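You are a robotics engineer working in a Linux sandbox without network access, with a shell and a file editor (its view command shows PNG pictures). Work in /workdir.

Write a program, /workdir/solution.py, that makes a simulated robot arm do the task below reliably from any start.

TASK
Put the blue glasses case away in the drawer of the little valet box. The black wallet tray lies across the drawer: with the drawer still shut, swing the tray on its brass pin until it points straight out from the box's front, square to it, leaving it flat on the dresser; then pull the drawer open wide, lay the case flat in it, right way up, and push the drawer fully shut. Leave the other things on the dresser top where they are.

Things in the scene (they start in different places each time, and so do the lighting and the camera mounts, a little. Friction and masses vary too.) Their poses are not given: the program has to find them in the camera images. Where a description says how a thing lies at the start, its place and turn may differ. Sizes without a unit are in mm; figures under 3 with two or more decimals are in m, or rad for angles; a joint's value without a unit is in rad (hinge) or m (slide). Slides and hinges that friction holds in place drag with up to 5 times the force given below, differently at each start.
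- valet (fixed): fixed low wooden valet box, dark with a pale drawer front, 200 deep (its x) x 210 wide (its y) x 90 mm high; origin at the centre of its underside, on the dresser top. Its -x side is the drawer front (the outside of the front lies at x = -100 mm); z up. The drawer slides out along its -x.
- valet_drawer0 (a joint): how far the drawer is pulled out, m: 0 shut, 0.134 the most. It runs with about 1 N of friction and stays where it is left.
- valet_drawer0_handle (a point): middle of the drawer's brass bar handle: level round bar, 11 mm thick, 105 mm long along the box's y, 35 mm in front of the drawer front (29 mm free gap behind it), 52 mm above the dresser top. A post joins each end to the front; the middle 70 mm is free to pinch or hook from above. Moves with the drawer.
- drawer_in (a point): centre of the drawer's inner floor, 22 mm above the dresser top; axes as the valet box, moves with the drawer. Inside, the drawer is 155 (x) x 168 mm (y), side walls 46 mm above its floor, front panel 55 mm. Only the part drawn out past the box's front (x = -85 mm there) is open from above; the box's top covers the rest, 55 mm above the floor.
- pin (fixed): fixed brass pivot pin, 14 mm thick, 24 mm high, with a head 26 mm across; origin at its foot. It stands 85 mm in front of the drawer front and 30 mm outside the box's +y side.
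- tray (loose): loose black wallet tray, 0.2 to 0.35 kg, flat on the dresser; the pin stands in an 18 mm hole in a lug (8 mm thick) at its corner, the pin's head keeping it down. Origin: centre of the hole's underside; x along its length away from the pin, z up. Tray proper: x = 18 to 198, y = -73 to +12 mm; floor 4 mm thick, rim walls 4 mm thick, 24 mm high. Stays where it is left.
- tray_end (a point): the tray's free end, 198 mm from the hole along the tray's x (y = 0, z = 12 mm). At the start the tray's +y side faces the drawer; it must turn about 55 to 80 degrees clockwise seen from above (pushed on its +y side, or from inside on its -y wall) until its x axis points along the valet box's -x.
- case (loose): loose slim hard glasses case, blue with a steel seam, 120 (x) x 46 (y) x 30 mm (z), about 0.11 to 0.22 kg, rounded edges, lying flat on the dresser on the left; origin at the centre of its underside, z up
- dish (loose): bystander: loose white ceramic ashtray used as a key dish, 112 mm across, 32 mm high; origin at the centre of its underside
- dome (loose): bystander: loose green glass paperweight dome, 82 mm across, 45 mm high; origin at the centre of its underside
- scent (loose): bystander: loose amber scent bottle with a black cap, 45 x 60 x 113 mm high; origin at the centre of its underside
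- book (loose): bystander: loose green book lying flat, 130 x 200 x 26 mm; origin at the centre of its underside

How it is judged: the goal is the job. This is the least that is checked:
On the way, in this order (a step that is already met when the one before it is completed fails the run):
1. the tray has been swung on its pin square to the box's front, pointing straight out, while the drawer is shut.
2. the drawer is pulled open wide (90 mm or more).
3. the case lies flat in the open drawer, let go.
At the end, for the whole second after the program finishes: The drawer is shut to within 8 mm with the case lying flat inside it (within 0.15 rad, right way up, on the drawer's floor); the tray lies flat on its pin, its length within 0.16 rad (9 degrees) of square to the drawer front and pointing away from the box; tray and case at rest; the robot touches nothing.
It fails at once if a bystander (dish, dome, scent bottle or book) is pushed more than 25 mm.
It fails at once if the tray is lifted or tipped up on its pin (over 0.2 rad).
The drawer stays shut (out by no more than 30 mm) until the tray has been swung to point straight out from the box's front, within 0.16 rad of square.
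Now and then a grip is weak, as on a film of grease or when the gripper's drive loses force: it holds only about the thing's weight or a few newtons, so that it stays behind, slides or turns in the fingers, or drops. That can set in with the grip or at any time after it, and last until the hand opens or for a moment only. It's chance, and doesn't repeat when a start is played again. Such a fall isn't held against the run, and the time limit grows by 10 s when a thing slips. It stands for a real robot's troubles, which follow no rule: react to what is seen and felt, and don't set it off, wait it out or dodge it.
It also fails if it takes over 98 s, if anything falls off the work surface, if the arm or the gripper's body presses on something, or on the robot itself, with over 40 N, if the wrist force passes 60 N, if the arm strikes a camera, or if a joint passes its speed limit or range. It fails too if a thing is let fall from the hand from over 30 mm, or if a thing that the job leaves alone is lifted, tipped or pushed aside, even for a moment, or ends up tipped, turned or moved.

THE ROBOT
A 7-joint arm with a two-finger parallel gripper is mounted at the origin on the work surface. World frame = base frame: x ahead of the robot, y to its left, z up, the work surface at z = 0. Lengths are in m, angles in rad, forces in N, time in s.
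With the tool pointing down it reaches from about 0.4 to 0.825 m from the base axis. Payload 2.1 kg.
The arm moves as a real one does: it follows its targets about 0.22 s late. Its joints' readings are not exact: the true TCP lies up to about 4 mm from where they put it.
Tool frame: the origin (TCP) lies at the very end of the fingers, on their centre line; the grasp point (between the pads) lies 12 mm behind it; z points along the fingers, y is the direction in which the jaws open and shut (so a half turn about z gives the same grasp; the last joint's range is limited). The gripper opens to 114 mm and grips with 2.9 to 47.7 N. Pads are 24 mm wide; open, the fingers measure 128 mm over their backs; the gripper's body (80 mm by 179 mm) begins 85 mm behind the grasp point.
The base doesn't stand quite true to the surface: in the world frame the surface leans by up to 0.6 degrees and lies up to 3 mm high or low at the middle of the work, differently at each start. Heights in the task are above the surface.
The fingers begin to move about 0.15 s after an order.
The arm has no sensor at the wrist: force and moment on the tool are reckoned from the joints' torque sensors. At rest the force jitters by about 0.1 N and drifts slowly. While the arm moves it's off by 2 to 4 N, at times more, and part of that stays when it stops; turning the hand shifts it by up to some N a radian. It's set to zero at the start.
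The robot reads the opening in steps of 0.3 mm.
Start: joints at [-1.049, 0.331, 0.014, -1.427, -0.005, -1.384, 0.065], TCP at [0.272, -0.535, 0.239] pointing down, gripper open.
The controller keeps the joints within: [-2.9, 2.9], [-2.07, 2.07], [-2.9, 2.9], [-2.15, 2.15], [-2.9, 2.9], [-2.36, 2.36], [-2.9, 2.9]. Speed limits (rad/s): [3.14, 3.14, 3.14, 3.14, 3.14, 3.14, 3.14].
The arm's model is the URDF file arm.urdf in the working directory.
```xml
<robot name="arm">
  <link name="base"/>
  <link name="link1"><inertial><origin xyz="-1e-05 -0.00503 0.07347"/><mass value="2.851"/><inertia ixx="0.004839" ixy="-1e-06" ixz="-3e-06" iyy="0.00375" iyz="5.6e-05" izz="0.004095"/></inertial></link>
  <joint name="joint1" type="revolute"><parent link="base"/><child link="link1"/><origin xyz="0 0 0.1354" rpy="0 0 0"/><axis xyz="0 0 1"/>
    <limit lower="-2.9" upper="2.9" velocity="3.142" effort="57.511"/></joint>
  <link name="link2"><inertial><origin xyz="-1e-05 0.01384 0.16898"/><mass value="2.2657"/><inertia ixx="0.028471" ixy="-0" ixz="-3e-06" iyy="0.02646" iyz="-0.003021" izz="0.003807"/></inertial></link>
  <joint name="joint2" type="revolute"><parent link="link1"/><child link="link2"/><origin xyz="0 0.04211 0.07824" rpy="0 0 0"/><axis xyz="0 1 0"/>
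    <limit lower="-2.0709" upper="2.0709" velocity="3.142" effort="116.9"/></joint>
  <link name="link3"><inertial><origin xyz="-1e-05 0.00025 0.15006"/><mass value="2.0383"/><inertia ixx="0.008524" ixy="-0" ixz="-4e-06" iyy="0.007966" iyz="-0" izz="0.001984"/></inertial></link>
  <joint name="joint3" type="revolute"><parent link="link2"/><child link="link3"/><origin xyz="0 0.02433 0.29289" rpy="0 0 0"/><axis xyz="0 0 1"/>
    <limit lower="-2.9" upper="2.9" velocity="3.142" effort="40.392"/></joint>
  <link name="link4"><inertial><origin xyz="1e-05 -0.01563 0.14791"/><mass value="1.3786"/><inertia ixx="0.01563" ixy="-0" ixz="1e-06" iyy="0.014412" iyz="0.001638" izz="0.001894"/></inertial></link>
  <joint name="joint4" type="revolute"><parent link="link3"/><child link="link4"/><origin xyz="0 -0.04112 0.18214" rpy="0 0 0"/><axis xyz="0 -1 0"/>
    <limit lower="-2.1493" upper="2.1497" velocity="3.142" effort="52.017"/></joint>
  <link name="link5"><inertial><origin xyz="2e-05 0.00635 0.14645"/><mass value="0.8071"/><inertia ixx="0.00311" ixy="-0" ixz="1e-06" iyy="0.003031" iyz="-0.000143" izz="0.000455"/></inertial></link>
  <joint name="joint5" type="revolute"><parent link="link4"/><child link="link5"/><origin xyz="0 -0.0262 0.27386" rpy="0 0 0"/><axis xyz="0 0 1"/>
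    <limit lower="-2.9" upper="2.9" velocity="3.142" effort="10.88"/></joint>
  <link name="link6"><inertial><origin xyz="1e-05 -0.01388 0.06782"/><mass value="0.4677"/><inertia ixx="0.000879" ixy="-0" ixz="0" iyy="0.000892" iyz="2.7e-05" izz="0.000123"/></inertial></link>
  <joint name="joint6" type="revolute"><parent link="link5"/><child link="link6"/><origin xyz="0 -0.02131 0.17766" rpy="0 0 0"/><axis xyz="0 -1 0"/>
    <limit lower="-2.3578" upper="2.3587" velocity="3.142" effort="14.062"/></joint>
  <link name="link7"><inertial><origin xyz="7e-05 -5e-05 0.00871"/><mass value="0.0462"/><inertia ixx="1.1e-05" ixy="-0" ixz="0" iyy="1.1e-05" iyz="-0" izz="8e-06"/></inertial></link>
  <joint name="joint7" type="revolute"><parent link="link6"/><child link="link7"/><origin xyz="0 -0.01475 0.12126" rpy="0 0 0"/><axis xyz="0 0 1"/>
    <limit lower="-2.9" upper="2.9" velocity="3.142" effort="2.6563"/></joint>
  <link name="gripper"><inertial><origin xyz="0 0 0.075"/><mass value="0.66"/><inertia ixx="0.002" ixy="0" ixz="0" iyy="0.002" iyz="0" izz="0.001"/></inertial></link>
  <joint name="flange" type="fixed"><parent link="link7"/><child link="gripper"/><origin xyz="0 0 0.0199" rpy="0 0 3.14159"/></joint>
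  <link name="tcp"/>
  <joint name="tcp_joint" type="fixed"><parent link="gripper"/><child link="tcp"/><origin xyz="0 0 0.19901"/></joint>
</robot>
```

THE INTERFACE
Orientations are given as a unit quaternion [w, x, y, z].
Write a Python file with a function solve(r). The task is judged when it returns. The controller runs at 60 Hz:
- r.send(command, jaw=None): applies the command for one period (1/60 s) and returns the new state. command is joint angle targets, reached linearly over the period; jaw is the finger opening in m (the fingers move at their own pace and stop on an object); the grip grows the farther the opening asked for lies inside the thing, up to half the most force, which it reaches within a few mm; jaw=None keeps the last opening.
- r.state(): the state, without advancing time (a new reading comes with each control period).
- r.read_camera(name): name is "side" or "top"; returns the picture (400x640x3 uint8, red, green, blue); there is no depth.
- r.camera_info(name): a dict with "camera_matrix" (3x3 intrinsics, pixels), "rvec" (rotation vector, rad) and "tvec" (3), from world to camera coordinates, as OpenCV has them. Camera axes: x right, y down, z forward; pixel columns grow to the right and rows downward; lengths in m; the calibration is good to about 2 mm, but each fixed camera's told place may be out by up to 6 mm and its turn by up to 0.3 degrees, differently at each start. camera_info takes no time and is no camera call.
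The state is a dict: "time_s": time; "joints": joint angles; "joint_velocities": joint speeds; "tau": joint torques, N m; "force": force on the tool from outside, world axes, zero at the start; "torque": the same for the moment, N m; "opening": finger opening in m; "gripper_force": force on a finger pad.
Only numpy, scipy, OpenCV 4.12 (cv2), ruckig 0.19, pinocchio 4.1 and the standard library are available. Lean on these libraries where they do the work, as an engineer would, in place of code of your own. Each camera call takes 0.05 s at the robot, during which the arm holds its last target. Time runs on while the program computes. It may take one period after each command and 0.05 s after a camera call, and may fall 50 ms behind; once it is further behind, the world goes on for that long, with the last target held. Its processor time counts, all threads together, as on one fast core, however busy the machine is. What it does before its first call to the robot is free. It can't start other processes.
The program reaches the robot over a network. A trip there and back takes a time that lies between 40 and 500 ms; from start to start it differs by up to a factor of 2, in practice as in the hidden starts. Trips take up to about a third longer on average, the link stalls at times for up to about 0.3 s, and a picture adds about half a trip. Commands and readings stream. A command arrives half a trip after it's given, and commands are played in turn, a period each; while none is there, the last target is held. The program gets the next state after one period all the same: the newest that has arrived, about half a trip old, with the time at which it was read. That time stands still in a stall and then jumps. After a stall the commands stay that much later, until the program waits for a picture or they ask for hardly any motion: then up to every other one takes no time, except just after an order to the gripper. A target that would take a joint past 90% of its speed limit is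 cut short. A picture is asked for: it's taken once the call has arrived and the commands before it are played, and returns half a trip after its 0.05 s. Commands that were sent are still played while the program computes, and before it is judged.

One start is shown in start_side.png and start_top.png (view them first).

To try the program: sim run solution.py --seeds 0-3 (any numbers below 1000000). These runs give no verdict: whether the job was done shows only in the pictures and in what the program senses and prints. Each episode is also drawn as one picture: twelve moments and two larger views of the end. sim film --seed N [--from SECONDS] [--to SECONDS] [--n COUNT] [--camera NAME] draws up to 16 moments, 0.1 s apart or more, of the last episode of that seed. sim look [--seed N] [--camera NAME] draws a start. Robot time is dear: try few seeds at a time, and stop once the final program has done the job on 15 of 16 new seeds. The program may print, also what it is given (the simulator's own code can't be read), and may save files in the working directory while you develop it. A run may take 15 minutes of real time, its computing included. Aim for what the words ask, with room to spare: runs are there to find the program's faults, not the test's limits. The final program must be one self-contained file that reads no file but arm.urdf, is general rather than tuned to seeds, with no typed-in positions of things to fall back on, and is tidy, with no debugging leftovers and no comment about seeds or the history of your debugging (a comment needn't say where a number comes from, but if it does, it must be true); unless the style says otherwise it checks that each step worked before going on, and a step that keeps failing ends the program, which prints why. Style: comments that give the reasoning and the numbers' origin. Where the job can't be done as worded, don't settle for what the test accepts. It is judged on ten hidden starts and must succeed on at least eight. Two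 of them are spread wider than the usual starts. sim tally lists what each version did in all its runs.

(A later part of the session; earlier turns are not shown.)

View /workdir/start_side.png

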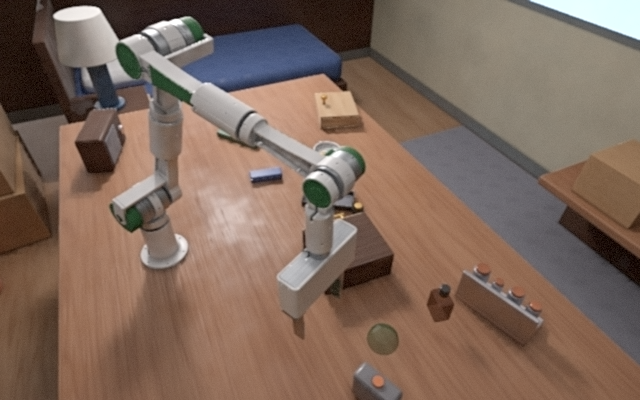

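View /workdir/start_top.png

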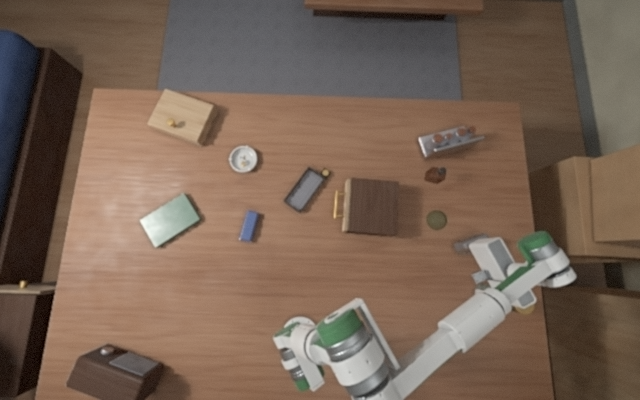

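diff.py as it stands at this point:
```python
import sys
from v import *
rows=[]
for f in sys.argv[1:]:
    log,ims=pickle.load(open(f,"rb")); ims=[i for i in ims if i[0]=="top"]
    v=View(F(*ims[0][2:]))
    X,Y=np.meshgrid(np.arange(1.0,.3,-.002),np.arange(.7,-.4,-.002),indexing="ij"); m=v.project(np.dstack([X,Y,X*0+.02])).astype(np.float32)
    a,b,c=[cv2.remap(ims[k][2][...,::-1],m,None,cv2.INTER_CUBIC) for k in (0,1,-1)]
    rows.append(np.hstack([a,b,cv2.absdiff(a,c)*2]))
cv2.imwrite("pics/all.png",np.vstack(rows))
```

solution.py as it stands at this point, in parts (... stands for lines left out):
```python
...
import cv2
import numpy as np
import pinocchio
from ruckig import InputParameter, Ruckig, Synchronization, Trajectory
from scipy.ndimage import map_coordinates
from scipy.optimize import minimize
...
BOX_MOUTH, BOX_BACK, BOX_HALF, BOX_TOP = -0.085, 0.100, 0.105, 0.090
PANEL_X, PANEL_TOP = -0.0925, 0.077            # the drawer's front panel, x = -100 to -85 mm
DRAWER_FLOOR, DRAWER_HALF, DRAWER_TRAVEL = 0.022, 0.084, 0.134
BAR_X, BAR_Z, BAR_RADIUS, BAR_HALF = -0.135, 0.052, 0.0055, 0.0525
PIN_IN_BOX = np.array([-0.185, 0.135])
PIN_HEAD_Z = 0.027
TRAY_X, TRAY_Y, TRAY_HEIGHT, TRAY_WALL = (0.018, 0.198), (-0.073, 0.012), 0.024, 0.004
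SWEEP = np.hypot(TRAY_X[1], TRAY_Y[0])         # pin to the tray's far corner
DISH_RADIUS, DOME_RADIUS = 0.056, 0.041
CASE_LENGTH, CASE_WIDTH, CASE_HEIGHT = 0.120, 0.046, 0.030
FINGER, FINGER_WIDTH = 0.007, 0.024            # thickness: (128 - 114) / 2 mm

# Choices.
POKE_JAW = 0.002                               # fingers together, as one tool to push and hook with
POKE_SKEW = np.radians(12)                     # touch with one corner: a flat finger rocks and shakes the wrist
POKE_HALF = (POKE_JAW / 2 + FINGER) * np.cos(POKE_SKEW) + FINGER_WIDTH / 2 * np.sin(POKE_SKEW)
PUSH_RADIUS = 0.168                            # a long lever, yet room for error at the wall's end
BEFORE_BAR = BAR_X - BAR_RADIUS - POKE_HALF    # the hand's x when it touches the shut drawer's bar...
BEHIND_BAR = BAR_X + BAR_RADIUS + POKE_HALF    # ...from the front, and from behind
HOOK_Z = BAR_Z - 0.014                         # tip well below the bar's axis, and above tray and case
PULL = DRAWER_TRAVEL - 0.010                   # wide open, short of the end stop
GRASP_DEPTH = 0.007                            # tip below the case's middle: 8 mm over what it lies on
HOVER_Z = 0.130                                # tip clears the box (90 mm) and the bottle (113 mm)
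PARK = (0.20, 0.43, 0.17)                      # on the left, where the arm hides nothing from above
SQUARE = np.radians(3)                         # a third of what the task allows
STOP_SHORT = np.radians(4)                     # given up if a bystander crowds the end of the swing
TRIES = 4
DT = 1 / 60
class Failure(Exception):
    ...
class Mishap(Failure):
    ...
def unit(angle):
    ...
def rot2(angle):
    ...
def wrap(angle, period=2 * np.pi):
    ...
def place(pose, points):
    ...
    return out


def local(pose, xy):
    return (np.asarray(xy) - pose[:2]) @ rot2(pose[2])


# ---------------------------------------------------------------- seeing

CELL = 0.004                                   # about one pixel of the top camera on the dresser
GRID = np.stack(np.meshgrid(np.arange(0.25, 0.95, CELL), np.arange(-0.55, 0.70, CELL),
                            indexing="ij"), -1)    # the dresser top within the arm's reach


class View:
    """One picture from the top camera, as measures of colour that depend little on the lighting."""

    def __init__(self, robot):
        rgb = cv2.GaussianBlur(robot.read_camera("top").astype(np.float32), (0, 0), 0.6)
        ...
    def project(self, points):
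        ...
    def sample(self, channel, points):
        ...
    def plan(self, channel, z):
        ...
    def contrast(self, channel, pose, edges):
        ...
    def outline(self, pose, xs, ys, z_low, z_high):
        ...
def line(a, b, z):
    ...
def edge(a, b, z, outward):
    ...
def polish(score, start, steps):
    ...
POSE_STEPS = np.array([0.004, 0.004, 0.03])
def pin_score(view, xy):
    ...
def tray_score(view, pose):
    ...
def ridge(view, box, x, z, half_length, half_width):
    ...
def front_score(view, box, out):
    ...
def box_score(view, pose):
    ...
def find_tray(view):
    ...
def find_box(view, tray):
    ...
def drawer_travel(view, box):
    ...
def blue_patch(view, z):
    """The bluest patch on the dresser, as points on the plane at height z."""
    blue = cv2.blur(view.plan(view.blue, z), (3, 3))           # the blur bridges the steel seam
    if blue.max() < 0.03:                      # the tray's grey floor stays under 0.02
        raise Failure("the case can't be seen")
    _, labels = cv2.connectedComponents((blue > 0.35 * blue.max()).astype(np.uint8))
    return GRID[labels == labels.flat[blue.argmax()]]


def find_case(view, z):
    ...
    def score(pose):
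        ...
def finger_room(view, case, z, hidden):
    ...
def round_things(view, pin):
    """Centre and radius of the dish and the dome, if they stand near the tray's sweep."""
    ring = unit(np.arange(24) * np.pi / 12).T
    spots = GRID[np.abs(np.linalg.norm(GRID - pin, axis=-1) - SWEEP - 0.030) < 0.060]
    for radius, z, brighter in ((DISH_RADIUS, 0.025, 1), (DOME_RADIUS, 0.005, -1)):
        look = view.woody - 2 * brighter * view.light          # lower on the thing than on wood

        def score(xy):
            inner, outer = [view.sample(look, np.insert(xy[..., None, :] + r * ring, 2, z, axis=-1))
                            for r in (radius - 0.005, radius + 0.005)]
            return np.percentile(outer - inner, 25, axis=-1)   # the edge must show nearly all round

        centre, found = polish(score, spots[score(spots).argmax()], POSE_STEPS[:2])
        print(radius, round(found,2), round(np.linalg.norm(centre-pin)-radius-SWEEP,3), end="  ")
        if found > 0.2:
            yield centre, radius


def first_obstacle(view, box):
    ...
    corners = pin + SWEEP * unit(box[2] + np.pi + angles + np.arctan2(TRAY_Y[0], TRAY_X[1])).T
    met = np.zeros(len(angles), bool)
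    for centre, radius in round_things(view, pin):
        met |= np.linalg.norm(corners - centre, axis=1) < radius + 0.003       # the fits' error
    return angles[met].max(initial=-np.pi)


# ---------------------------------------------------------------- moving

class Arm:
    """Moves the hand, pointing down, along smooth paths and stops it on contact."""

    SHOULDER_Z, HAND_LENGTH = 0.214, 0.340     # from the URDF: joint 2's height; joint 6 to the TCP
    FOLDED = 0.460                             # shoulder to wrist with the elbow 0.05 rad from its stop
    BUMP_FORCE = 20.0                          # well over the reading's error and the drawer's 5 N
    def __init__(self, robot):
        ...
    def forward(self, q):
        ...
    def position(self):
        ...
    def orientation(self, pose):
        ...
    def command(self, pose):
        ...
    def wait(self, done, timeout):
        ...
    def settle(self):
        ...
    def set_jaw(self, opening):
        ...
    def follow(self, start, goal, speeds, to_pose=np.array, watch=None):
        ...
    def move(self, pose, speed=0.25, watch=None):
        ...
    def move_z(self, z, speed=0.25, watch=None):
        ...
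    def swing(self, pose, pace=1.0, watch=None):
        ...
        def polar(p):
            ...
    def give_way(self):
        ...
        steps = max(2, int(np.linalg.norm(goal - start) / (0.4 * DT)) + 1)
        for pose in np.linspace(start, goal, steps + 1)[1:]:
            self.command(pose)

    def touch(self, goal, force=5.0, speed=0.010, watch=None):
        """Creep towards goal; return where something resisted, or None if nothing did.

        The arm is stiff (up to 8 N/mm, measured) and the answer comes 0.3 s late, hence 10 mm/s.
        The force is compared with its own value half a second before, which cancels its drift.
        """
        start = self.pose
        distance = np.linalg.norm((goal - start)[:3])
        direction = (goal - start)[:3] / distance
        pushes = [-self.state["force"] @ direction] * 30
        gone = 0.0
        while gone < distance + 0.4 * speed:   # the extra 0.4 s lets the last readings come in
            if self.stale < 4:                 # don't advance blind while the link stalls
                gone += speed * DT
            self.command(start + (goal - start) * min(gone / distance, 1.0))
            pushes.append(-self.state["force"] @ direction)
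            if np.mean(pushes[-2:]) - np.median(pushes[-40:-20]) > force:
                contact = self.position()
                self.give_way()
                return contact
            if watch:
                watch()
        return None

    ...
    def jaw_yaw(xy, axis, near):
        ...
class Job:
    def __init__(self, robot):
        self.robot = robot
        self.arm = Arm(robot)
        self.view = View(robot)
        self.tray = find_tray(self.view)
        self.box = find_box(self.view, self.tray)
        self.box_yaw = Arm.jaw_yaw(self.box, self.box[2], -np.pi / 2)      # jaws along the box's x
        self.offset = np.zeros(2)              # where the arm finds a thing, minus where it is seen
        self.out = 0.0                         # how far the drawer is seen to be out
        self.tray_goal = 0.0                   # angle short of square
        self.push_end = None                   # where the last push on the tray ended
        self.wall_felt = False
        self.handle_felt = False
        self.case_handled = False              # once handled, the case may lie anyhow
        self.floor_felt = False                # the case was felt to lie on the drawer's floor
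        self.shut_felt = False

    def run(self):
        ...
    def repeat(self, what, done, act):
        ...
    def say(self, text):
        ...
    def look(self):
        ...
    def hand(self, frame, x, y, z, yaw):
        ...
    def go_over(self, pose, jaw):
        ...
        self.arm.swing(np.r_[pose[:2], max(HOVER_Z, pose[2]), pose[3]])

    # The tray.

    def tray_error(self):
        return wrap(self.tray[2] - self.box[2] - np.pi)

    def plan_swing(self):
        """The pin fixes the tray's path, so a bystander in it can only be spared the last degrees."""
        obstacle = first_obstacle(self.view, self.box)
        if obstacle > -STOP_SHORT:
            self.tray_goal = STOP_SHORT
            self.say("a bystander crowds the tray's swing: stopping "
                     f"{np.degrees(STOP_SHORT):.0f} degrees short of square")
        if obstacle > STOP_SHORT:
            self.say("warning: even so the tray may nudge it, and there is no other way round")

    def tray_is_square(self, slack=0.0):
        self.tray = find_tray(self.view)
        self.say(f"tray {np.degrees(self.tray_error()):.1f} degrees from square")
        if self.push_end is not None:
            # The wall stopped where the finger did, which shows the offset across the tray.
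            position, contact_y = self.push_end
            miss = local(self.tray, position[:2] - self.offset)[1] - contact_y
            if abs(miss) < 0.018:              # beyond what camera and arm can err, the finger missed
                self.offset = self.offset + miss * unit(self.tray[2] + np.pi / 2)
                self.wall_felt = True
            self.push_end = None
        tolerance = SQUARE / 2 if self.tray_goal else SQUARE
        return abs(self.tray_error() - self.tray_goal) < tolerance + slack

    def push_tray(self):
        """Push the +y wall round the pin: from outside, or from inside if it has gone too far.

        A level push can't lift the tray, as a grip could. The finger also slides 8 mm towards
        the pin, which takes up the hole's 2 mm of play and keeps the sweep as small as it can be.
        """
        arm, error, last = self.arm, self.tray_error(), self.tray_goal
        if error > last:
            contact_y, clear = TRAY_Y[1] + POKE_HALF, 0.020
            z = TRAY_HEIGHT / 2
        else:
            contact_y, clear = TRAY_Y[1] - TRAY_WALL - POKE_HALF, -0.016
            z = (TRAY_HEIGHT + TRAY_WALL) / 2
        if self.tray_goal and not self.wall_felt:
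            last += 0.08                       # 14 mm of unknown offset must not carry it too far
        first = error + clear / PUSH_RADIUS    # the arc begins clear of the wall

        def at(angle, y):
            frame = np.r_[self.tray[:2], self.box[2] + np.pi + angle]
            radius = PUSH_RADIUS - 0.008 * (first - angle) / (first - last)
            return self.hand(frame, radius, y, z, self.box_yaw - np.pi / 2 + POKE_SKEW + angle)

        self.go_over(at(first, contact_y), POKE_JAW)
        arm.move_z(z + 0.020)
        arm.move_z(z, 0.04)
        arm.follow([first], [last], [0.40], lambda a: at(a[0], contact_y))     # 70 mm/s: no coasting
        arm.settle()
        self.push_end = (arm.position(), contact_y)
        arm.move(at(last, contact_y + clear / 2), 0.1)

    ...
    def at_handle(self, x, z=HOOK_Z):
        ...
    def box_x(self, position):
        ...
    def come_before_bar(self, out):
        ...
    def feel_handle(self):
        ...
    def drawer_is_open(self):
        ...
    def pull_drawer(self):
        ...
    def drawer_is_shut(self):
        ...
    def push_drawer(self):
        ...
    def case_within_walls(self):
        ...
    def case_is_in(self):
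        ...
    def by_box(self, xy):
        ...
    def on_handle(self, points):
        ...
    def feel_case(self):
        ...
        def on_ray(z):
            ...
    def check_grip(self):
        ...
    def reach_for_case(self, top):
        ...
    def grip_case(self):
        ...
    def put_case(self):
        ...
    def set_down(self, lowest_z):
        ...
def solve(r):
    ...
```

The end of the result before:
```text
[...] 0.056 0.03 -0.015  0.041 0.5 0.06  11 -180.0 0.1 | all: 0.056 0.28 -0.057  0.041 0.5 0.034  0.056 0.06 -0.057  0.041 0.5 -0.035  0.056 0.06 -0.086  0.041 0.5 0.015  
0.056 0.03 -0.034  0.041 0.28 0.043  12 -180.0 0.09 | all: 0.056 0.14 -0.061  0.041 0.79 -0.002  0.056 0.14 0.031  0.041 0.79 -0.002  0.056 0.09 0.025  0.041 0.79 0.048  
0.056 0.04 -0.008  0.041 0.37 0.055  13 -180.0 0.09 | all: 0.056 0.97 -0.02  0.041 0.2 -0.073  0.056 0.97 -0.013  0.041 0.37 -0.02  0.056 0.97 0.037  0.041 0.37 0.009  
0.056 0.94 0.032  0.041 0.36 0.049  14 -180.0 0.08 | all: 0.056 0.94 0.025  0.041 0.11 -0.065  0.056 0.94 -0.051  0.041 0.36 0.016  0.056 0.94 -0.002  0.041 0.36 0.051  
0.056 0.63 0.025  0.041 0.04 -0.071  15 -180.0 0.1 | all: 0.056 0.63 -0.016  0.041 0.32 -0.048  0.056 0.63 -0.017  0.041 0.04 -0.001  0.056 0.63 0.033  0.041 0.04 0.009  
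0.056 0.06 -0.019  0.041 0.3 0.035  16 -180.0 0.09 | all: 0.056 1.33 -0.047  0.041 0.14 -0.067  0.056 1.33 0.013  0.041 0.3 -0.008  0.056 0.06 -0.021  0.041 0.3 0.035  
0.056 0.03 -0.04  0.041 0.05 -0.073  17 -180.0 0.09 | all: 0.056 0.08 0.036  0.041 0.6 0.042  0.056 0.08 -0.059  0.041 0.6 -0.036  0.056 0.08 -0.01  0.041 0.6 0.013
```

```bash
cd /workdir; sed -i '/print(radius, round/d; s/        if found > 0.2:/        if found > 0.43:                       # measured: the dome gives 0.5 or more, others under 0.4/' solution.py; cat solution.py wrap.py > dev.py; sim run dev.py --seeds 5,15,16 | grep -v drawn; sim tally | tail -2; python3 diff.py $(ls -t logs/* | head -3)
```

View /workdir/pics/all.png

```text
seed 5: ran (54.83 s, 1.67 s of it while the program computed)
  peaks (forces smoothed over 0.04 s; joint_speed as a share of its limit): {'wrist_N': 11.64, 'joint_speed': 0.55}
  printed:
      0.0 s  a bystander crowds the tray's swing: stopping 4 degrees short of square
      0.0 s  warning: even so the tray may nudge it, and there is no other way round
      0.0 s  tray 61.7 degrees from square
     10.1 s  tray 9.0 degrees from square
     17.1 s  tray 3.9 degrees from square
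     17.1 s  drawer 0 mm out
     29.3 s  drawer 122 mm out
     29.3 s  case outside the drawer
     43.9 s  case in the drawer
     43.9 s  drawer 122 mm out
     50.2 s  handle -0.2 mm short of where it was felt when shut
     53.0 s  drawer 0 mm out
     53.0 s  tray 3.8 degrees from square
     53.0 s  done
    logs/18698715205.pkl
seed 15: ran (49.23 s, 1.44 s of it while the program computed)
  peaks (forces smoothed over 0.04 s; joint_speed as a share of its limit): {'wrist_N': 14.4, 'joint_speed': 0.52}
  printed:
      0.0 s  tray 75.7 degrees from square
     11.2 s  tray -0.4 degrees from square
     11.2 s  drawer 1 mm out
     24.0 s  drawer 122 mm out
     24.0 s  case outside the drawer
     37.9 s  case in the drawer
     37.9 s  drawer 122 mm out
     44.5 s  handle -0.1 mm short of where it was felt when shut
     47.3 s  drawer 1 mm out
     47.3 s  tray -0.5 degrees from square
     47.3 s  done
    logs/18693789975.pkl
seed 16: ran (48.36 s, 1.45 s of it while the program computed)
  peaks (forces smoothed over 0.04 s; joint_speed as a share of its limit): {'wrist_N': 13.32, 'joint_speed': 0.57}
  printed:
      0.0 s  tray 72.0 degrees from square
     11.0 s  tray 0.7 degrees from square
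     11.0 s  drawer 0 mm out
     23.5 s  drawer 122 mm out
     23.5 s  case outside the drawer
     36.6 s  case in the drawer
     36.6 s  drawer 122 mm out
     43.4 s  handle -0.3 mm short of where it was felt when shut
     46.3 s  drawer 0 mm out
     46.3 s  tray 0.8 degrees from square
     46.3 s  done
    logs/18692154286.pkl
3 run
version 11, dev.py: 3 runs, on seeds 5,15-16; peak wrist force 14 N, highest fall 0 mm, largest shift of a thing to be left alone 23 mm
The program as it stands hasn't run.
```

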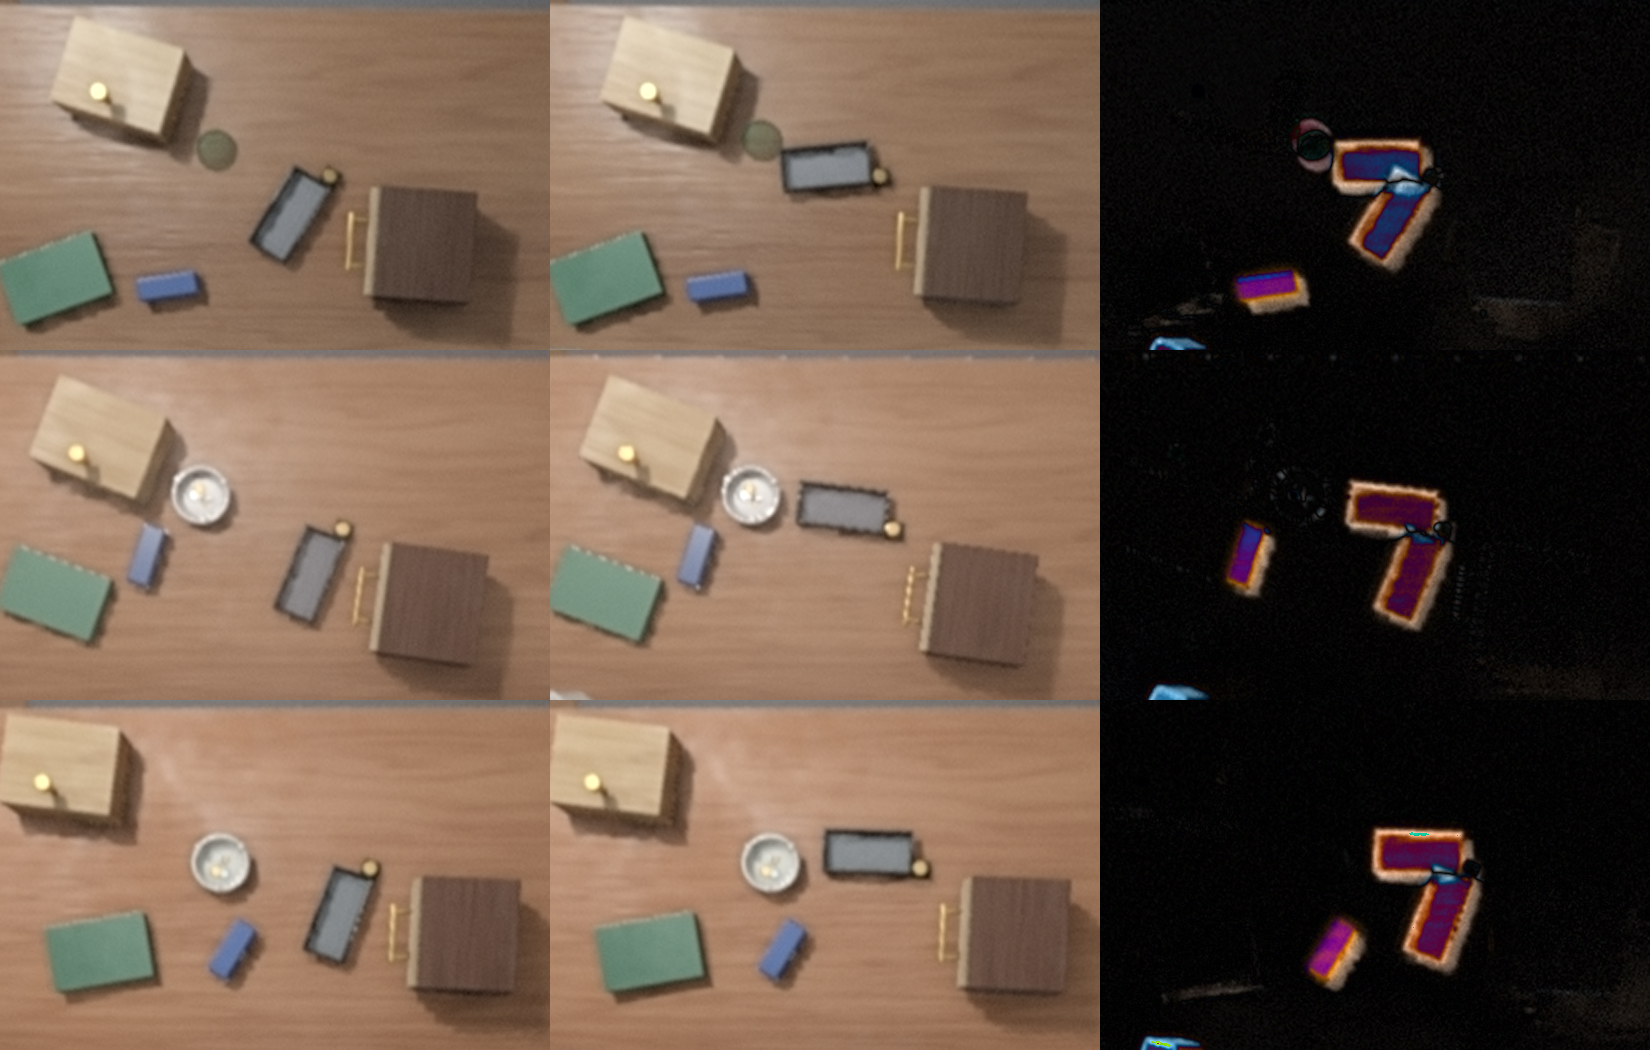

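```bash
cd /workdir; python3 - <<'E'
s=open("solution.py").read()
def rep(a,b):
    global s
    assert s.count(a)==1,(s.count(a),a); s=s.replace(a,b)
def between(a,b,new):
    global s
    i=s.index(a); j=s.index(b,i); s=s[:i]+new+s[j:]
between("        if found > 0.43","# ------------------------------------------------"+"---------------- moving",'''        is_case = view.sample(view.blue, np.r_[centre, z][None])[0] > BLUE
        if found > 0.43 and not is_case:       # measured: dish and dome give 0.5 or more, others under 0.4
            yield centre, radius


def sweep_clearance(box, things, last_angle):
    """How close the tray's far corner comes to the things, swung to this angle short of square."""
    angles = np.linspace(np.pi / 2, last_angle, 90) + np.arctan2(TRAY_Y[0], TRAY_X[1])
    corners = place(box, PIN_IN_BOX) + SWEEP * unit(box[2] + np.pi + angles).T
    return min((np.linalg.norm(corners - centre, axis=1).min() - radius for centre, radius in things),
               default=np.inf)


''')
rep("    if blue.max() < 0.03:                      # the tray's grey floor stays under 0.02","    if blue.max() < BLUE:")
rep("within the arm's reach\n","within the arm's reach\nBLUE = 0.03                                    # measured: the tray's floor is under 0.02, the case over 0.06\n")
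between("    def plan_swing","    def tray_is_square",'''    def plan_swing(self):
        """The pin fixes the tray's path, so a bystander in it can only be spared the last degrees."""
        things = list(round_things(self.view, place(self.box, PIN_IN_BOX)))
        overlap = -sweep_clearance(self.box, things, STOP_SHORT)
        if overlap > 0.006:                    # more than the fits' error and the hole's 2 mm of play
            raise Failure(f"a bystander stands {overlap * 1000:.0f} mm inside the tray's swing: the tray "
                          "can't be turned without shoving it, so nothing has been touched")
        if sweep_clearance(self.box, things, -STOP_SHORT) < 0.003:
            self.tray_goal = STOP_SHORT
            self.say("a bystander crowds the tray's swing: stopping "
                     f"{np.degrees(STOP_SHORT):.0f} degrees short of square")

''')
rep('''as a grip could. The finger also slides 8 mm towards
        the pin, which takes up the hole's 2 mm of play and keeps the sweep as small as it can be.
''','''as a grip could.
''')
rep('''            radius = PUSH_RADIUS - 0.008 * (first - angle) / (first - last)
            return self.hand(frame, radius,''','''            return self.hand(frame, PUSH_RADIUS,''')
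rep("PUSH_RADIUS = 0.168","PUSH_RADIUS = 0.165")
rep("""        self.arm = Arm(robot)
""","""        self.arm = Arm(robot)
""")
rep("""        gone = 0.0
""","""        gone = 0.0
""")
rep("The arm is stiff (up to 8 N/mm, measured)","The arm is stiff (about 8 N/mm downwards, measured)")
open("solution.py","w").write(s)
E
cat solution.py; python3 -m pyflakes solution.py 2>&1 | head
```

```text
"""Swing the wallet tray aside, open the valet's drawer, lay the glasses case in it, shut it.

Things are found by fitting their known outlines to the top camera's picture. Camera and arm
together may be out by over 10 mm, so that offset is measured on the way: across the box from
where the pushed tray comes to lie, along the box by touching the shut drawer's handle.
After each step the arm swings out of view and the result is checked in a new picture.

A planar pose is (x, y, yaw). A hand pose is (x, y, z, yaw), yaw being the jaws' direction.
"""
import cv2
import numpy as np
import pinocchio
from ruckig import InputParameter, Ruckig, Synchronization, Trajectory
from scipy.ndimage import map_coordinates
from scipy.optimize import minimize

cv2.setNumThreads(1)

# Sizes from the task, each in its thing's own frame.
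BOX_MOUTH, BOX_BACK, BOX_HALF, BOX_TOP = -0.085, 0.100, 0.105, 0.090
PANEL_X, PANEL_TOP = -0.0925, 0.077            # the drawer's front panel, x = -100 to -85 mm
DRAWER_FLOOR, DRAWER_HALF, DRAWER_TRAVEL = 0.022, 0.084, 0.134
BAR_X, BAR_Z, BAR_RADIUS, BAR_HALF = -0.135, 0.052, 0.0055, 0.0525
PIN_IN_BOX = np.array([-0.185, 0.135])
PIN_HEAD_Z = 0.027
TRAY_X, TRAY_Y, TRAY_HEIGHT, TRAY_WALL = (0.018, 0.198), (-0.073, 0.012), 0.024, 0.004
SWEEP = np.hypot(TRAY_X[1], TRAY_Y[0])         # pin to the tray's far corner
DISH_RADIUS, DOME_RADIUS = 0.056, 0.041
CASE_LENGTH, CASE_WIDTH, CASE_HEIGHT = 0.120, 0.046, 0.030
FINGER, FINGER_WIDTH = 0.007, 0.024            # thickness: (128 - 114) / 2 mm

# Choices.
POKE_JAW = 0.002                               # fingers together, as one tool to push and hook with
POKE_SKEW = np.radians(12)                     # touch with one corner: a flat finger rocks and shakes the wrist
POKE_HALF = (POKE_JAW / 2 + FINGER) * np.cos(POKE_SKEW) + FINGER_WIDTH / 2 * np.sin(POKE_SKEW)
PUSH_RADIUS = 0.165                            # a long lever, yet room for error at the wall's end
BEFORE_BAR = BAR_X - BAR_RADIUS - POKE_HALF    # the hand's x when it touches the shut drawer's bar...
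BEHIND_BAR = BAR_X + BAR_RADIUS + POKE_HALF    # ...from the front, and from behind
HOOK_Z = BAR_Z - 0.014                         # tip well below the bar's axis, and above tray and case
PULL = DRAWER_TRAVEL - 0.010                   # wide open, short of the end stop
GRASP_DEPTH = 0.007                            # tip below the case's middle: 8 mm over what it lies on
HOVER_Z = 0.130                                # tip clears the box (90 mm) and the bottle (113 mm)
PARK = (0.20, 0.43, 0.17)                      # on the left, where the arm hides nothing from above
SQUARE = np.radians(3)                         # a third of what the task allows
STOP_SHORT = np.radians(4)                     # given up if a bystander crowds the end of the swing
TRIES = 4
DT = 1 / 60


class Failure(Exception):
    """A step can't be completed; the message says why."""


class Mishap(Failure):
    """One try at a step went wrong; it is worth looking again and retrying."""


def unit(angle):
    return np.array([np.cos(angle), np.sin(angle)])


def rot2(angle):
    return np.array([unit(angle), unit(angle + np.pi / 2)]).T


def wrap(angle, period=2 * np.pi):
    return (angle + period / 2) % period - period / 2


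def place(pose, points):
    """Points given in the frame of a planar pose, in world coordinates."""
    out = np.array(points, float)
    out[..., :2] = out[..., :2] @ rot2(pose[2]).T + pose[:2]
    return out


def local(pose, xy):
    return (np.asarray(xy) - pose[:2]) @ rot2(pose[2])


# ---------------------------------------------------------------- seeing

CELL = 0.004                                   # about one pixel of the top camera on the dresser
GRID = np.stack(np.meshgrid(np.arange(0.25, 0.95, CELL), np.arange(-0.55, 0.70, CELL),
                            indexing="ij"), -1)    # the dresser top within the arm's reach
BLUE = 0.03                                    # measured: the tray's floor is under 0.02, the case over 0.06


class View:
    """One picture from the top camera, as measures of colour that depend little on the lighting."""

    def __init__(self, robot):
        rgb = cv2.GaussianBlur(robot.read_camera("top").astype(np.float32), (0, 0), 0.6)
        info = robot.camera_info("top")
        self.K = np.asarray(info["camera_matrix"], float)
        self.R = cv2.Rodrigues(np.asarray(info["rvec"], float))[0]
        self.t = np.asarray(info["tvec"], float).ravel()
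        self.eye = -self.R.T @ self.t
        r, g, b = cv2.split(rgb)
        total = r + g + b + 30                 # the 30 keeps noise in black from reading as colour
        wood = np.median(self.plan(total, 0.0))
        self.light = total / wood
        self.warm = (r - b) / total
        red = (r - g) / total
        self.woody = red / np.median(self.plan(red, 0.0))          # 1 on wood, about 0 on other things
        self.blue = (b - np.maximum(r, g)) / wood                  # not a ratio: glare leaves it as it is

    def project(self, points):
        p = (points @ self.R.T + self.t) @ self.K.T
        return p[..., :2] / p[..., 2:]

    def sample(self, channel, points):
        uv = self.project(points)
        return map_coordinates(channel, [uv[..., 1], uv[..., 0]], order=1, mode="nearest")

    def plan(self, channel, z):
        """The channel over GRID, as if everything lay at height z."""
        return self.sample(channel, np.dstack([GRID, np.full(GRID.shape[:2], z)]))

    def contrast(self, channel, pose, edges):
        inner, outer = self.sample(channel, place(pose, edges))
        return outer - inner

    def outline(self, pose, xs, ys, z_low, z_high):
        """The four edges of a block's silhouette: low on sides that face the camera, else high."""
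        eye = local(pose, self.eye[:2])
        (x0, x1), (y0, y1), trim = xs, ys, 0.008       # corners are blurred or rounded
        sides = [((x0, y0 + trim), (x0, y1 - trim), (-1, 0)), ((x1, y0 + trim), (x1, y1 - trim), (1, 0)),
                 ((x0 + trim, y0), (x1 - trim, y0), (0, -1)), ((x0 + trim, y1), (x1 - trim, y1), (0, 1))]
        return np.stack([edge(a, b, z_low if (eye - a) @ out > 0 else z_high, out)
                         for a, b, out in sides], 1)


def line(a, b, z):
    return np.c_[np.linspace(a, b, 24), np.full(24, z)]


def edge(a, b, z, outward):
    """Points a pixel inside and a pixel outside the level edge from a to b."""
    step = CELL * np.r_[outward, 0]
    return np.stack([line(a, b, z) - step, line(a, b, z) + step])


def polish(score, start, steps):
    """The nearest maximum of score, and its value."""
    n = len(start)
    simplex = np.vstack([np.zeros(n), np.eye(n)]) - 0.25
    found = minimize(lambda u: -score(start + u * steps), np.zeros(n), method="Nelder-Mead",
                     options=dict(initial_simplex=simplex, xatol=0.03, fatol=np.inf))
    return start + found.x * steps, -found.fun


POSE_STEPS = np.array([0.004, 0.004, 0.03])


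def pin_score(view, xy):
    """The pin's head (13 mm radius) is a bright disc on the tray's black lug."""
    ring = unit(np.arange(16) * np.pi / 8).T
    inner, outer = [view.sample(view.light, np.c_[xy + radius * ring, np.full(16, PIN_HEAD_Z)]).mean()
                    for radius in (0.009, 0.017)]
    return inner - outer


def tray_score(view, pose):
    """The rim is darker and greyer than the wood; greyness tells it from its own shadow."""
    edges = view.outline(pose, TRAY_X, TRAY_Y, 0.0, TRAY_HEIGHT)
    return np.mean(view.contrast(view.light, pose, edges) + 4 * view.contrast(view.warm, pose, edges))


def ridge(view, box, x, z, half_length, half_width):
    """How much brighter a strip along the box's y is than what lies on either side of it."""
    strips = [line((x + d, -half_length), (x + d, half_length), z) for d in (-half_width, 0, half_width)]
    before, on, behind = view.sample(view.light, place(box, strips)).mean(1)
    return on - (before + behind) / 2


def front_score(view, box, out):
    """Evidence for the pale panel and the shiny bar with the drawer drawn out this far."""
    return (ridge(view, box, PANEL_X - out, PANEL_TOP, 0.085, 0.013)
            + ridge(view, box, BAR_X - out, BAR_Z, 0.045, 0.011))


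def box_score(view, pose):
    """The dark top ends at the pale panel in front; elsewhere it may meet wood or shadow.

    A side that faces the camera shows an upper and a lower edge; scoring both keeps the fit
    from taking one for the other.
    """
    score = pin_score(view, place(pose, PIN_IN_BOX)) + front_score(view, pose, 0.0) / 2
    for z_low in (0.0, BOX_TOP):
        edges = view.outline(pose, (BOX_MOUTH, BOX_BACK), (-BOX_HALF, BOX_HALF), z_low, BOX_TOP)
        light, warm = [view.contrast(c, pose, edges).mean(1) for c in (view.light, view.warm)]
        score += np.hypot(light[1:], 4 * warm[1:]).sum() / 2
    return score + light[0]


def find_tray(view):
    """Search the dresser for a dark rim round a grey floor; the pin tells the ends apart."""
    warm = view.plan(view.warm, TRAY_HEIGHT / 2)
    dark = np.clip(1 - view.plan(view.light, TRAY_HEIGHT / 2), 0, 1)
    grey = np.clip(1 - np.abs(warm) / np.median(warm), 0, 1)
    window = np.stack(np.meshgrid(*[np.arange(-30, 31) * CELL] * 2, indexing="ij"), -1)
    half = np.array([np.ptp(TRAY_X), np.ptp(TRAY_Y)]) / 2
    matches = []
    for yaw in np.arange(0, np.pi, np.radians(6)):
        outside = (np.abs(window @ rot2(yaw)) - half).max(-1)
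        floor, rim, around = [m / m.sum() for m in (
            outside < -0.012, abs(outside + 0.003) < 0.005, abs(outside - 0.012) < 0.005)]
        match = (cv2.filter2D(dark, -1, rim - (floor + around) / 2)
                 + cv2.filter2D(grey, -1, floor - around) / 2)
        matches.append((match.max(), GRID.reshape(-1, 2)[match.argmax()], yaw))
    _, centre, yaw = max(matches, key=lambda m: m[0])
    fits = []
    for angle in (yaw, yaw + np.pi):
        start = np.r_[centre - rot2(angle) @ [np.mean(TRAY_X), np.mean(TRAY_Y)], angle]
        fits.append(polish(lambda p: tray_score(view, p), start, POSE_STEPS))
    pose, score = max(fits, key=lambda fit: pin_score(view, fit[0][:2]))
    if score < 0.15:                           # about half of what a tray in plain view gives
        raise Failure("the tray can't be seen")
    return pose


def find_box(view, tray):
    """The box stands at a known place from the pin, so only its turn has to be searched for."""
    pin, _ = polish(lambda xy: pin_score(view, xy), tray[:2], POSE_STEPS[:2])
    yaws = tray[2] + np.pi - np.radians(np.arange(25, 110))    # the task's 55 to 80 degrees, +-30
    start = max((np.r_[pin - rot2(yaw) @ PIN_IN_BOX, yaw] for yaw in yaws),
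                key=lambda pose: box_score(view, pose))
    pose, score = polish(lambda p: box_score(view, p), start, POSE_STEPS)
    if score < 0.6:                            # about half of what a box in plain view gives
        raise Failure("the valet box can't be seen")
    return np.r_[pose[:2], wrap(pose[2])]


def drawer_travel(view, box):
    outs = np.arange(-0.004, DRAWER_TRAVEL + 0.006, 0.001)
    return max(outs, key=lambda out: front_score(view, box, out))


def blue_patch(view, z):
    """The bluest patch on the dresser, as points on the plane at height z."""
    blue = cv2.blur(view.plan(view.blue, z), (3, 3))           # the blur bridges the steel seam
    if blue.max() < BLUE:
        raise Failure("the case can't be seen")
    _, labels = cv2.connectedComponents((blue > 0.35 * blue.max()).astype(np.uint8))
    return GRID[labels == labels.flat[blue.argmax()]]


def find_case(view, z):
    """The case's pose, given that its middle is at height z; it is far less warm than wood."""
    rise = CASE_HEIGHT / 2 - 0.005             # the rounded edges cut the silhouette's corners

    def score(pose):
        edges = view.outline(pose, (-CASE_LENGTH / 2, CASE_LENGTH / 2), (-CASE_WIDTH / 2, CASE_WIDTH / 2),
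                             z - rise, z + rise)
        return view.contrast(view.warm, pose, edges).mean()

    patch = blue_patch(view, z)
    along = np.linalg.eigh(np.cov(patch.T))[1][:, 1]
    return polish(score, np.r_[patch.mean(0), np.arctan2(along[1], along[0])], POSE_STEPS)[0]


def finger_room(view, case, z, hidden):
    """Gap to leave between each pad and the case: half of the free space there, 5 to 14 mm.

    hidden(points) marks obstacles that don't stand out from the wood by their colour.
    """
    gaps = np.arange(0.010, 0.036, 0.002)      # nearer than 10 mm the case's own colour bleeds in
    room = []
    for side in (-1, 1):
        strips = place(case, [line((-0.016, y), (0.016, y), z + 0.010)
                              for y in side * (CASE_WIDTH / 2 + gaps)])
        taken = ((view.sample(view.woody, strips) < 0.3) | hidden(strips)).any(1)
        free = gaps[taken.argmax()] if taken.any() else np.inf
        room.append(np.clip((free - FINGER) / 2, 0.005, 0.014))
    return room


def round_things(view, pin):
    """Centre and radius of the dish and the dome, if they stand near the tray's sweep."""
    ring = unit(np.arange(24) * np.pi / 12).T
    spots = GRID[np.abs(np.linalg.norm(GRID - pin, axis=-1) - SWEEP - 0.030) < 0.060]
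    for radius, z, brighter in ((DISH_RADIUS, 0.025, 1), (DOME_RADIUS, 0.005, -1)):
        look = view.woody - 2 * brighter * view.light          # lower on the thing than on wood

        def score(xy):
            inner, outer = [view.sample(look, np.insert(xy[..., None, :] + r * ring, 2, z, axis=-1))
                            for r in (radius - 0.005, radius + 0.005)]
            return np.percentile(outer - inner, 25, axis=-1)   # the edge must show nearly all round

        centre, found = polish(score, spots[score(spots).argmax()], POSE_STEPS[:2])
        is_case = view.sample(view.blue, np.r_[centre, z][None])[0] > BLUE
        if found > 0.43 and not is_case:       # measured: dish and dome give 0.5 or more, others under 0.4
            yield centre, radius


def sweep_clearance(box, things, last_angle):
    """How close the tray's far corner comes to the things, swung to this angle short of square."""
    angles = np.linspace(np.pi / 2, last_angle, 90) + np.arctan2(TRAY_Y[0], TRAY_X[1])
    corners = place(box, PIN_IN_BOX) + SWEEP * unit(box[2] + np.pi + angles).T
    return min((np.linalg.norm(corners - centre, axis=1).min() - radius for centre, radius in things),
               default=np.inf)


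# ---------------------------------------------------------------- moving

class Arm:
    """Moves the hand, pointing down, along smooth paths and stops it on contact."""

    SHOULDER_Z, HAND_LENGTH = 0.214, 0.340     # from the URDF: joint 2's height; joint 6 to the TCP
    FOLDED = 0.460                             # shoulder to wrist with the elbow 0.05 rad from its stop
    BUMP_FORCE = 20.0                          # well over the reading's error and the drawer's 5 N

    def __init__(self, robot):
        self.model = pinocchio.buildModelFromUrdf("arm.urdf")
< truncated lines 316-442 >
...y, axis, near):
        """The half turn of the jaw axis closest to near that keeps joint 7 within 2.5 rad."""
        centred = np.arctan2(xy[1], xy[0]) - np.pi / 2         # the yaw with joint 7 at zero
        yaw = near + wrap(axis - near, np.pi)
        return yaw if abs(yaw - centred) < 2.5 else centred + wrap(axis - centred, np.pi)


# ---------------------------------------------------------------- the job

class Job:
    def __init__(self, robot):
        self.robot = robot
        self.arm = Arm(robot)
        self.view = View(robot)
        self.tray = find_tray(self.view)
        self.box = find_box(self.view, self.tray)
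        self.box_yaw = Arm.jaw_yaw(self.box, self.box[2], -np.pi / 2)      # jaws along the box's x
        self.offset = np.zeros(2)              # where the arm finds a thing, minus where it is seen
        self.out = 0.0                         # how far the drawer is seen to be out
        self.tray_goal = 0.0                   # angle short of square
        self.push_end = None                   # where the last push on the tray ended
        self.wall_felt = False
        self.handle_felt = False
        self.case_handled = False              # once handled, the case may lie anyhow
        self.floor_felt = False                # the case was felt to lie on the drawer's floor
        self.shut_felt = False

    def run(self):
        self.plan_swing()
        self.repeat("swinging the tray", self.tray_is_square, self.push_tray)
        self.repeat("opening the drawer", self.drawer_is_open, self.pull_drawer)
        self.repeat("putting the case in", self.case_is_in, self.put_case)
        self.repeat("shutting the drawer", self.drawer_is_shut, self.push_drawer)
        self.repeat("leaving the tray square", lambda: self.tray_is_square(slack=0.02), self.push_tray)
        self.say("done")

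    def repeat(self, what, done, act):
        """Act and look again until the step is found done."""
        for _ in range(TRIES):
            if done():
                return
            reason = "the check after it wasn't met"
            try:
                act()
            except Mishap as mishap:
                reason = str(mishap)
                self.say(f"{what}: {reason}")
                self.arm.settle()
            self.look()
        if not done():
            raise Failure(f"{what} failed {TRIES} times; the last time, {reason}")

    def say(self, text):
        print(f"{self.arm.state['time_s']:5.1f} s  {text}")

    def look(self):
        arm = self.arm
        arm.move_z(max(HOVER_Z, arm.pose[2]), 0.3)
        turn = np.arctan2(PARK[1], PARK[0]) - np.arctan2(arm.pose[1], arm.pose[0])
        arm.swing(np.r_[PARK, arm.pose[3] + turn])
        self.view = View(self.robot)
        self.out = drawer_travel(self.view, self.box)

    def hand(self, frame, x, y, z, yaw):
        """The hand pose that puts the tip at a point of a thing seen by the camera."""
        return np.r_[place(frame, [x, y]) + self.offset, z, yaw]

    def go_over(self, pose, jaw):
        self.arm.jaw = jaw
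        self.arm.swing(np.r_[pose[:2], max(HOVER_Z, pose[2]), pose[3]])

    # The tray.

    def tray_error(self):
        return wrap(self.tray[2] - self.box[2] - np.pi)

    def plan_swing(self):
        """The pin fixes the tray's path, so a bystander in it can only be spared the last degrees."""
        things = list(round_things(self.view, place(self.box, PIN_IN_BOX)))
        overlap = -sweep_clearance(self.box, things, STOP_SHORT)
        if overlap > 0.006:                    # more than the fits' error and the hole's 2 mm of play
            raise Failure(f"a bystander stands {overlap * 1000:.0f} mm inside the tray's swing: the tray "
                          "can't be turned without shoving it, so nothing has been touched")
        if sweep_clearance(self.box, things, -STOP_SHORT) < 0.003:
            self.tray_goal = STOP_SHORT
            self.say("a bystander crowds the tray's swing: stopping "
                     f"{np.degrees(STOP_SHORT):.0f} degrees short of square")

    def tray_is_square(self, slack=0.0):
        self.tray = find_tray(self.view)
        self.say(f"tray {np.degrees(self.tray_error()):.1f} degrees from square")
        if self.push_end is not None:
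            # The wall stopped where the finger did, which shows the offset across the tray.
            position, contact_y = self.push_end
            miss = local(self.tray, position[:2] - self.offset)[1] - contact_y
            if abs(miss) < 0.018:              # beyond what camera and arm can err, the finger missed
                self.offset = self.offset + miss * unit(self.tray[2] + np.pi / 2)
                self.wall_felt = True
            self.push_end = None
        tolerance = SQUARE / 2 if self.tray_goal else SQUARE
        return abs(self.tray_error() - self.tray_goal) < tolerance + slack

    def push_tray(self):
        """Push the +y wall round the pin: from outside, or from inside if it has gone too far.

        A level push can't lift the tray, as a grip could.
        """
        arm, error, last = self.arm, self.tray_error(), self.tray_goal
        if error > last:
            contact_y, clear = TRAY_Y[1] + POKE_HALF, 0.020
            z = TRAY_HEIGHT / 2
        else:
            contact_y, clear = TRAY_Y[1] - TRAY_WALL - POKE_HALF, -0.016
            z = (TRAY_HEIGHT + TRAY_WALL) / 2
        if self.tray_goal and not self.wall_felt:
            last += 0.08                       # 14 mm of unknown offset must not carry it too far
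        first = error + clear / PUSH_RADIUS    # the arc begins clear of the wall

        def at(angle, y):
            frame = np.r_[self.tray[:2], self.box[2] + np.pi + angle]
            return self.hand(frame, PUSH_RADIUS, y, z, self.box_yaw - np.pi / 2 + POKE_SKEW + angle)

        self.go_over(at(first, contact_y), POKE_JAW)
        arm.move_z(z + 0.020)
        arm.move_z(z, 0.04)
        arm.follow([first], [last], [0.40], lambda a: at(a[0], contact_y))     # 70 mm/s: no coasting
        arm.settle()
        self.push_end = (arm.position(), contact_y)
        arm.move(at(last, contact_y + clear / 2), 0.1)

    # The drawer. Places are values of x in the box's frame.

    def at_handle(self, x, z=HOOK_Z):
        return self.hand(self.box, x, 0.0, z, self.box_yaw + POKE_SKEW)

    def box_x(self, position):
        return local(self.box, position[:2] - self.offset)[0]

    def come_before_bar(self, out):
        """Bring the closed fingers down in front of the handle, clear of it by more than any error."""
        self.go_over(self.at_handle(BEFORE_BAR - out - 0.018), POKE_JAW)
        self.arm.move_z(HOOK_Z, 0.2)

    def feel_handle(self):
        """The shut drawer can't give way, so touching its handle shows the offset along the box."""
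        arm = self.arm
        self.come_before_bar(0.0)
        arm.settle()
        contact = arm.touch(self.at_handle(BEFORE_BAR + 0.018), speed=0.014)
        if contact is None:
            raise Mishap("the handle isn't where it was seen")
        self.offset = self.offset + (self.box_x(contact) - BEFORE_BAR) * unit(self.box[2])
        self.handle_felt = True
        arm.move(self.at_handle(BEFORE_BAR - 0.005), 0.1)
        arm.move_z(PANEL_TOP + 0.008)

    def drawer_is_open(self):
        self.say(f"drawer {self.out * 1000:.0f} mm out")
        return self.out > PULL - 0.015

    def pull_drawer(self):
        """Hook the closed fingers behind the bar and draw it out along the slide.

        The 29 mm gap leaves 8 mm to spare. Only 3 mm of it go to the bar's side, since the
        bar, unlike the panel, would just slide away if it were brushed.
        """
        arm, spare = self.arm, 0.003
        if self.handle_felt:
            self.go_over(self.at_handle(BEHIND_BAR + spare - self.out), POKE_JAW)
        else:
            self.feel_handle()
            arm.move(self.at_handle(BEHIND_BAR + spare, arm.pose[2]), 0.15)
        arm.move_z(HOOK_Z, 0.06)
        arm.move(self.at_handle(BEHIND_BAR - PULL), 0.08)
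        arm.move(self.at_handle(BEHIND_BAR + spare - PULL), 0.05)          # off the bar before rising

    def drawer_is_shut(self):
        self.say(f"drawer {self.out * 1000:.0f} mm out")
        return self.shut_felt and self.out < 0.006             # the picture is good to about 3 mm

    def push_drawer(self):
        """Push the bar home: briskly to 8 mm short, then by feel until the drawer stops."""
        arm = self.arm
        self.come_before_bar(self.out)
        arm.move(self.at_handle(BEFORE_BAR - 0.008), 0.07)
        arm.settle()
        arm.touch(self.at_handle(BEFORE_BAR + 0.004), force=8.0)           # over the slide's 5 N
        short = BEFORE_BAR - self.box_x(arm.position())
        self.shut_felt = short < 0.003
        self.say(f"handle {short * 1000:.1f} mm short of where it was felt when shut")
        arm.move(self.at_handle(BEFORE_BAR - 0.015), 0.1)

    # The case.

    def case_within_walls(self):
        case = find_case(self.view, DRAWER_FLOOR + CASE_HEIGHT / 2)
        corners = np.array([[1, 1], [1, -1], [-1, 1], [-1, -1]]) * [CASE_LENGTH / 2, CASE_WIDTH / 2]
        x, y = local(self.box, place(case, corners)).T
        margin = 0.006                         # for the errors of the two fits
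        return (np.abs(y).max() < DRAWER_HALF + margin
                and x.min() > BOX_MOUTH - self.out - margin and x.mean() < BOX_MOUTH)

    def case_is_in(self):
        inside = self.case_within_walls()
        self.say(f"case {'in' if inside else 'outside'} the drawer")
        return inside and self.floor_felt

    def by_box(self, xy):
        """Could a case centred here reach over the box, the drawer or its handle?"""
        x, y = local(self.box, xy)
        return x > BAR_X - self.out - CASE_LENGTH / 2 and abs(y) < BOX_HALF + CASE_LENGTH / 2

    def on_handle(self, points):
        x, y = np.moveaxis(local(self.box, points[..., :2]), -1, 0)
        return (np.abs(x + self.out - BAR_X) < BAR_RADIUS + 0.002) & (np.abs(y) < BAR_HALF + 0.002)

    def feel_case(self):
        """Height of the top of a case that has fallen.

        One camera gives only the ray that the case lies on, so the closed fingers follow it down.
        """
        def on_ray(z):
            case = find_case(self.view, z - CASE_HEIGHT / 2)
            return self.hand(case, 0.0, 0.0, z, Arm.jaw_yaw(case, case[2] + np.pi / 2, self.box_yaw))

        low = on_ray(CASE_HEIGHT - 0.012)
        high = on_ray((BOX_TOP if self.by_box(low[:2]) else CASE_HEIGHT) + CASE_HEIGHT + 0.008)
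        low[3] = high[3]
        self.go_over(high, POKE_JAW)
        self.arm.move(high)
        self.arm.settle()
        contact = self.arm.touch(low, speed=0.013)
        if contact is None:
            raise Mishap("the case isn't where it was seen")
        self.arm.move_z(contact[2] + 0.025)
        self.say(f"top of the case felt at {contact[2] * 1000:.0f} mm")
        return contact[2]

    def check_grip(self):
        state = self.arm.state
        if state["opening"] < CASE_WIDTH - 0.004 and state["gripper_force"] < 1.0:
            raise Mishap("the case has slipped from the fingers")

    def reach_for_case(self, top):
        """Bring the open fingers round the case's middle, where its weight can't turn it."""
        arm, middle = self.arm, top - CASE_HEIGHT / 2
        case = find_case(self.view, middle)
        right, left = finger_room(self.view, case, middle, self.on_handle)
        z = middle - GRASP_DEPTH
        yaw = Arm.jaw_yaw(case, case[2] + np.pi / 2, self.box_yaw)
        grasp = self.hand(case, 0.0, (left - right) / 2, z, yaw)
        opening = CASE_WIDTH + left + right
        if self.case_handled and (top > CASE_HEIGHT + 0.008 or self.by_box(case[:2])):
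            # It has fallen on or against something, which the fingers may meet on their way down.
            clear_z = max(top, BOX_TOP if self.by_box(case[:2]) else 0.0) + 0.012
            arm.move_z(max(clear_z, arm.pose[2]))
            arm.move(np.r_[grasp[:2], clear_z, yaw])
            arm.set_jaw(opening)
            contact = arm.touch(grasp, speed=0.013)
            if contact is not None and contact[2] > top - 0.010:
                raise Mishap("there is no room for the fingers beside the case")
        else:
            self.go_over(grasp, opening)
            arm.set_jaw(opening)
            arm.move_z(z + 0.040)
            arm.settle()
            arm.move_z(z, 0.04)
        arm.settle()

    def grip_case(self):
        """Close the fingers, and let go again unless they hold the case's width firmly."""
        arm, wide = self.arm, self.arm.jaw
        arm.jaw = CASE_HEIGHT - 0.010          # far enough inside for the full 24 N on each pad
        firm = arm.wait(lambda: arm.state["gripper_force"] > 15, 1.2)
        arm.wait(lambda: False, 0.15)          # the case squares up between the pads
        width = arm.state["opening"]
        if firm and abs(width - CASE_WIDTH) < 0.006:
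            return
        arm.set_jaw(wide)
        if firm and abs(width - CASE_HEIGHT) < 0.004:
            arm.move_z(HOVER_Z)
            raise Failure("the case lies on its side, and the camera can't tell its lid from its base")
        raise Mishap(f"the grip is {'askew' if firm else 'weak'}")

    def put_case(self):
        arm = self.arm
        self.floor_felt = False
        top = self.feel_case() if self.case_handled else CASE_HEIGHT
        if self.case_within_walls() and abs(top - DRAWER_FLOOR - CASE_HEIGHT) < 0.008:
            self.floor_felt = True             # it has fallen flat into the drawer
            return
        self.reach_for_case(top)
        self.grip_case()
        self.case_handled = True
        rest_z = DRAWER_FLOOR + CASE_HEIGHT / 2 - GRASP_DEPTH
        rest = self.hand(self.box, BOX_MOUTH - self.out / 2, 0.0, rest_z, self.box_yaw)
        carry_z = PANEL_TOP + 0.035            # 27 mm under the case, in case it sags in the fingers
        try:
            arm.move_z(max(carry_z, top + 0.010), 0.15, self.check_grip)
            arm.swing(np.r_[rest[:2], carry_z, rest[3]], 0.7, self.check_grip)
            arm.move_z(rest_z + 0.014, 0.10, self.check_grip)
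        except Mishap:
            arm.settle()
            if arm.state["gripper_force"] > 1.0:       # a bump, not a slip: don't drop the case
                self.set_down(0.0)
            raise
        contact = self.set_down(rest_z - 0.012)
        self.floor_felt = contact is not None and abs(contact[2] - rest_z) < 0.010

    def set_down(self, lowest_z):
        """Lower the case until it is felt to rest, and only then let go."""
        arm = self.arm
        arm.settle()
        contact = arm.touch(np.r_[arm.pose[:2], lowest_z, arm.pose[3]], watch=self.check_grip)
        arm.set_jaw(CASE_WIDTH + 0.018)
        return contact


def solve(r):
    try:
        Job(r).run()
    except Failure as failure:
        print(f"stopped: {failure}")
```

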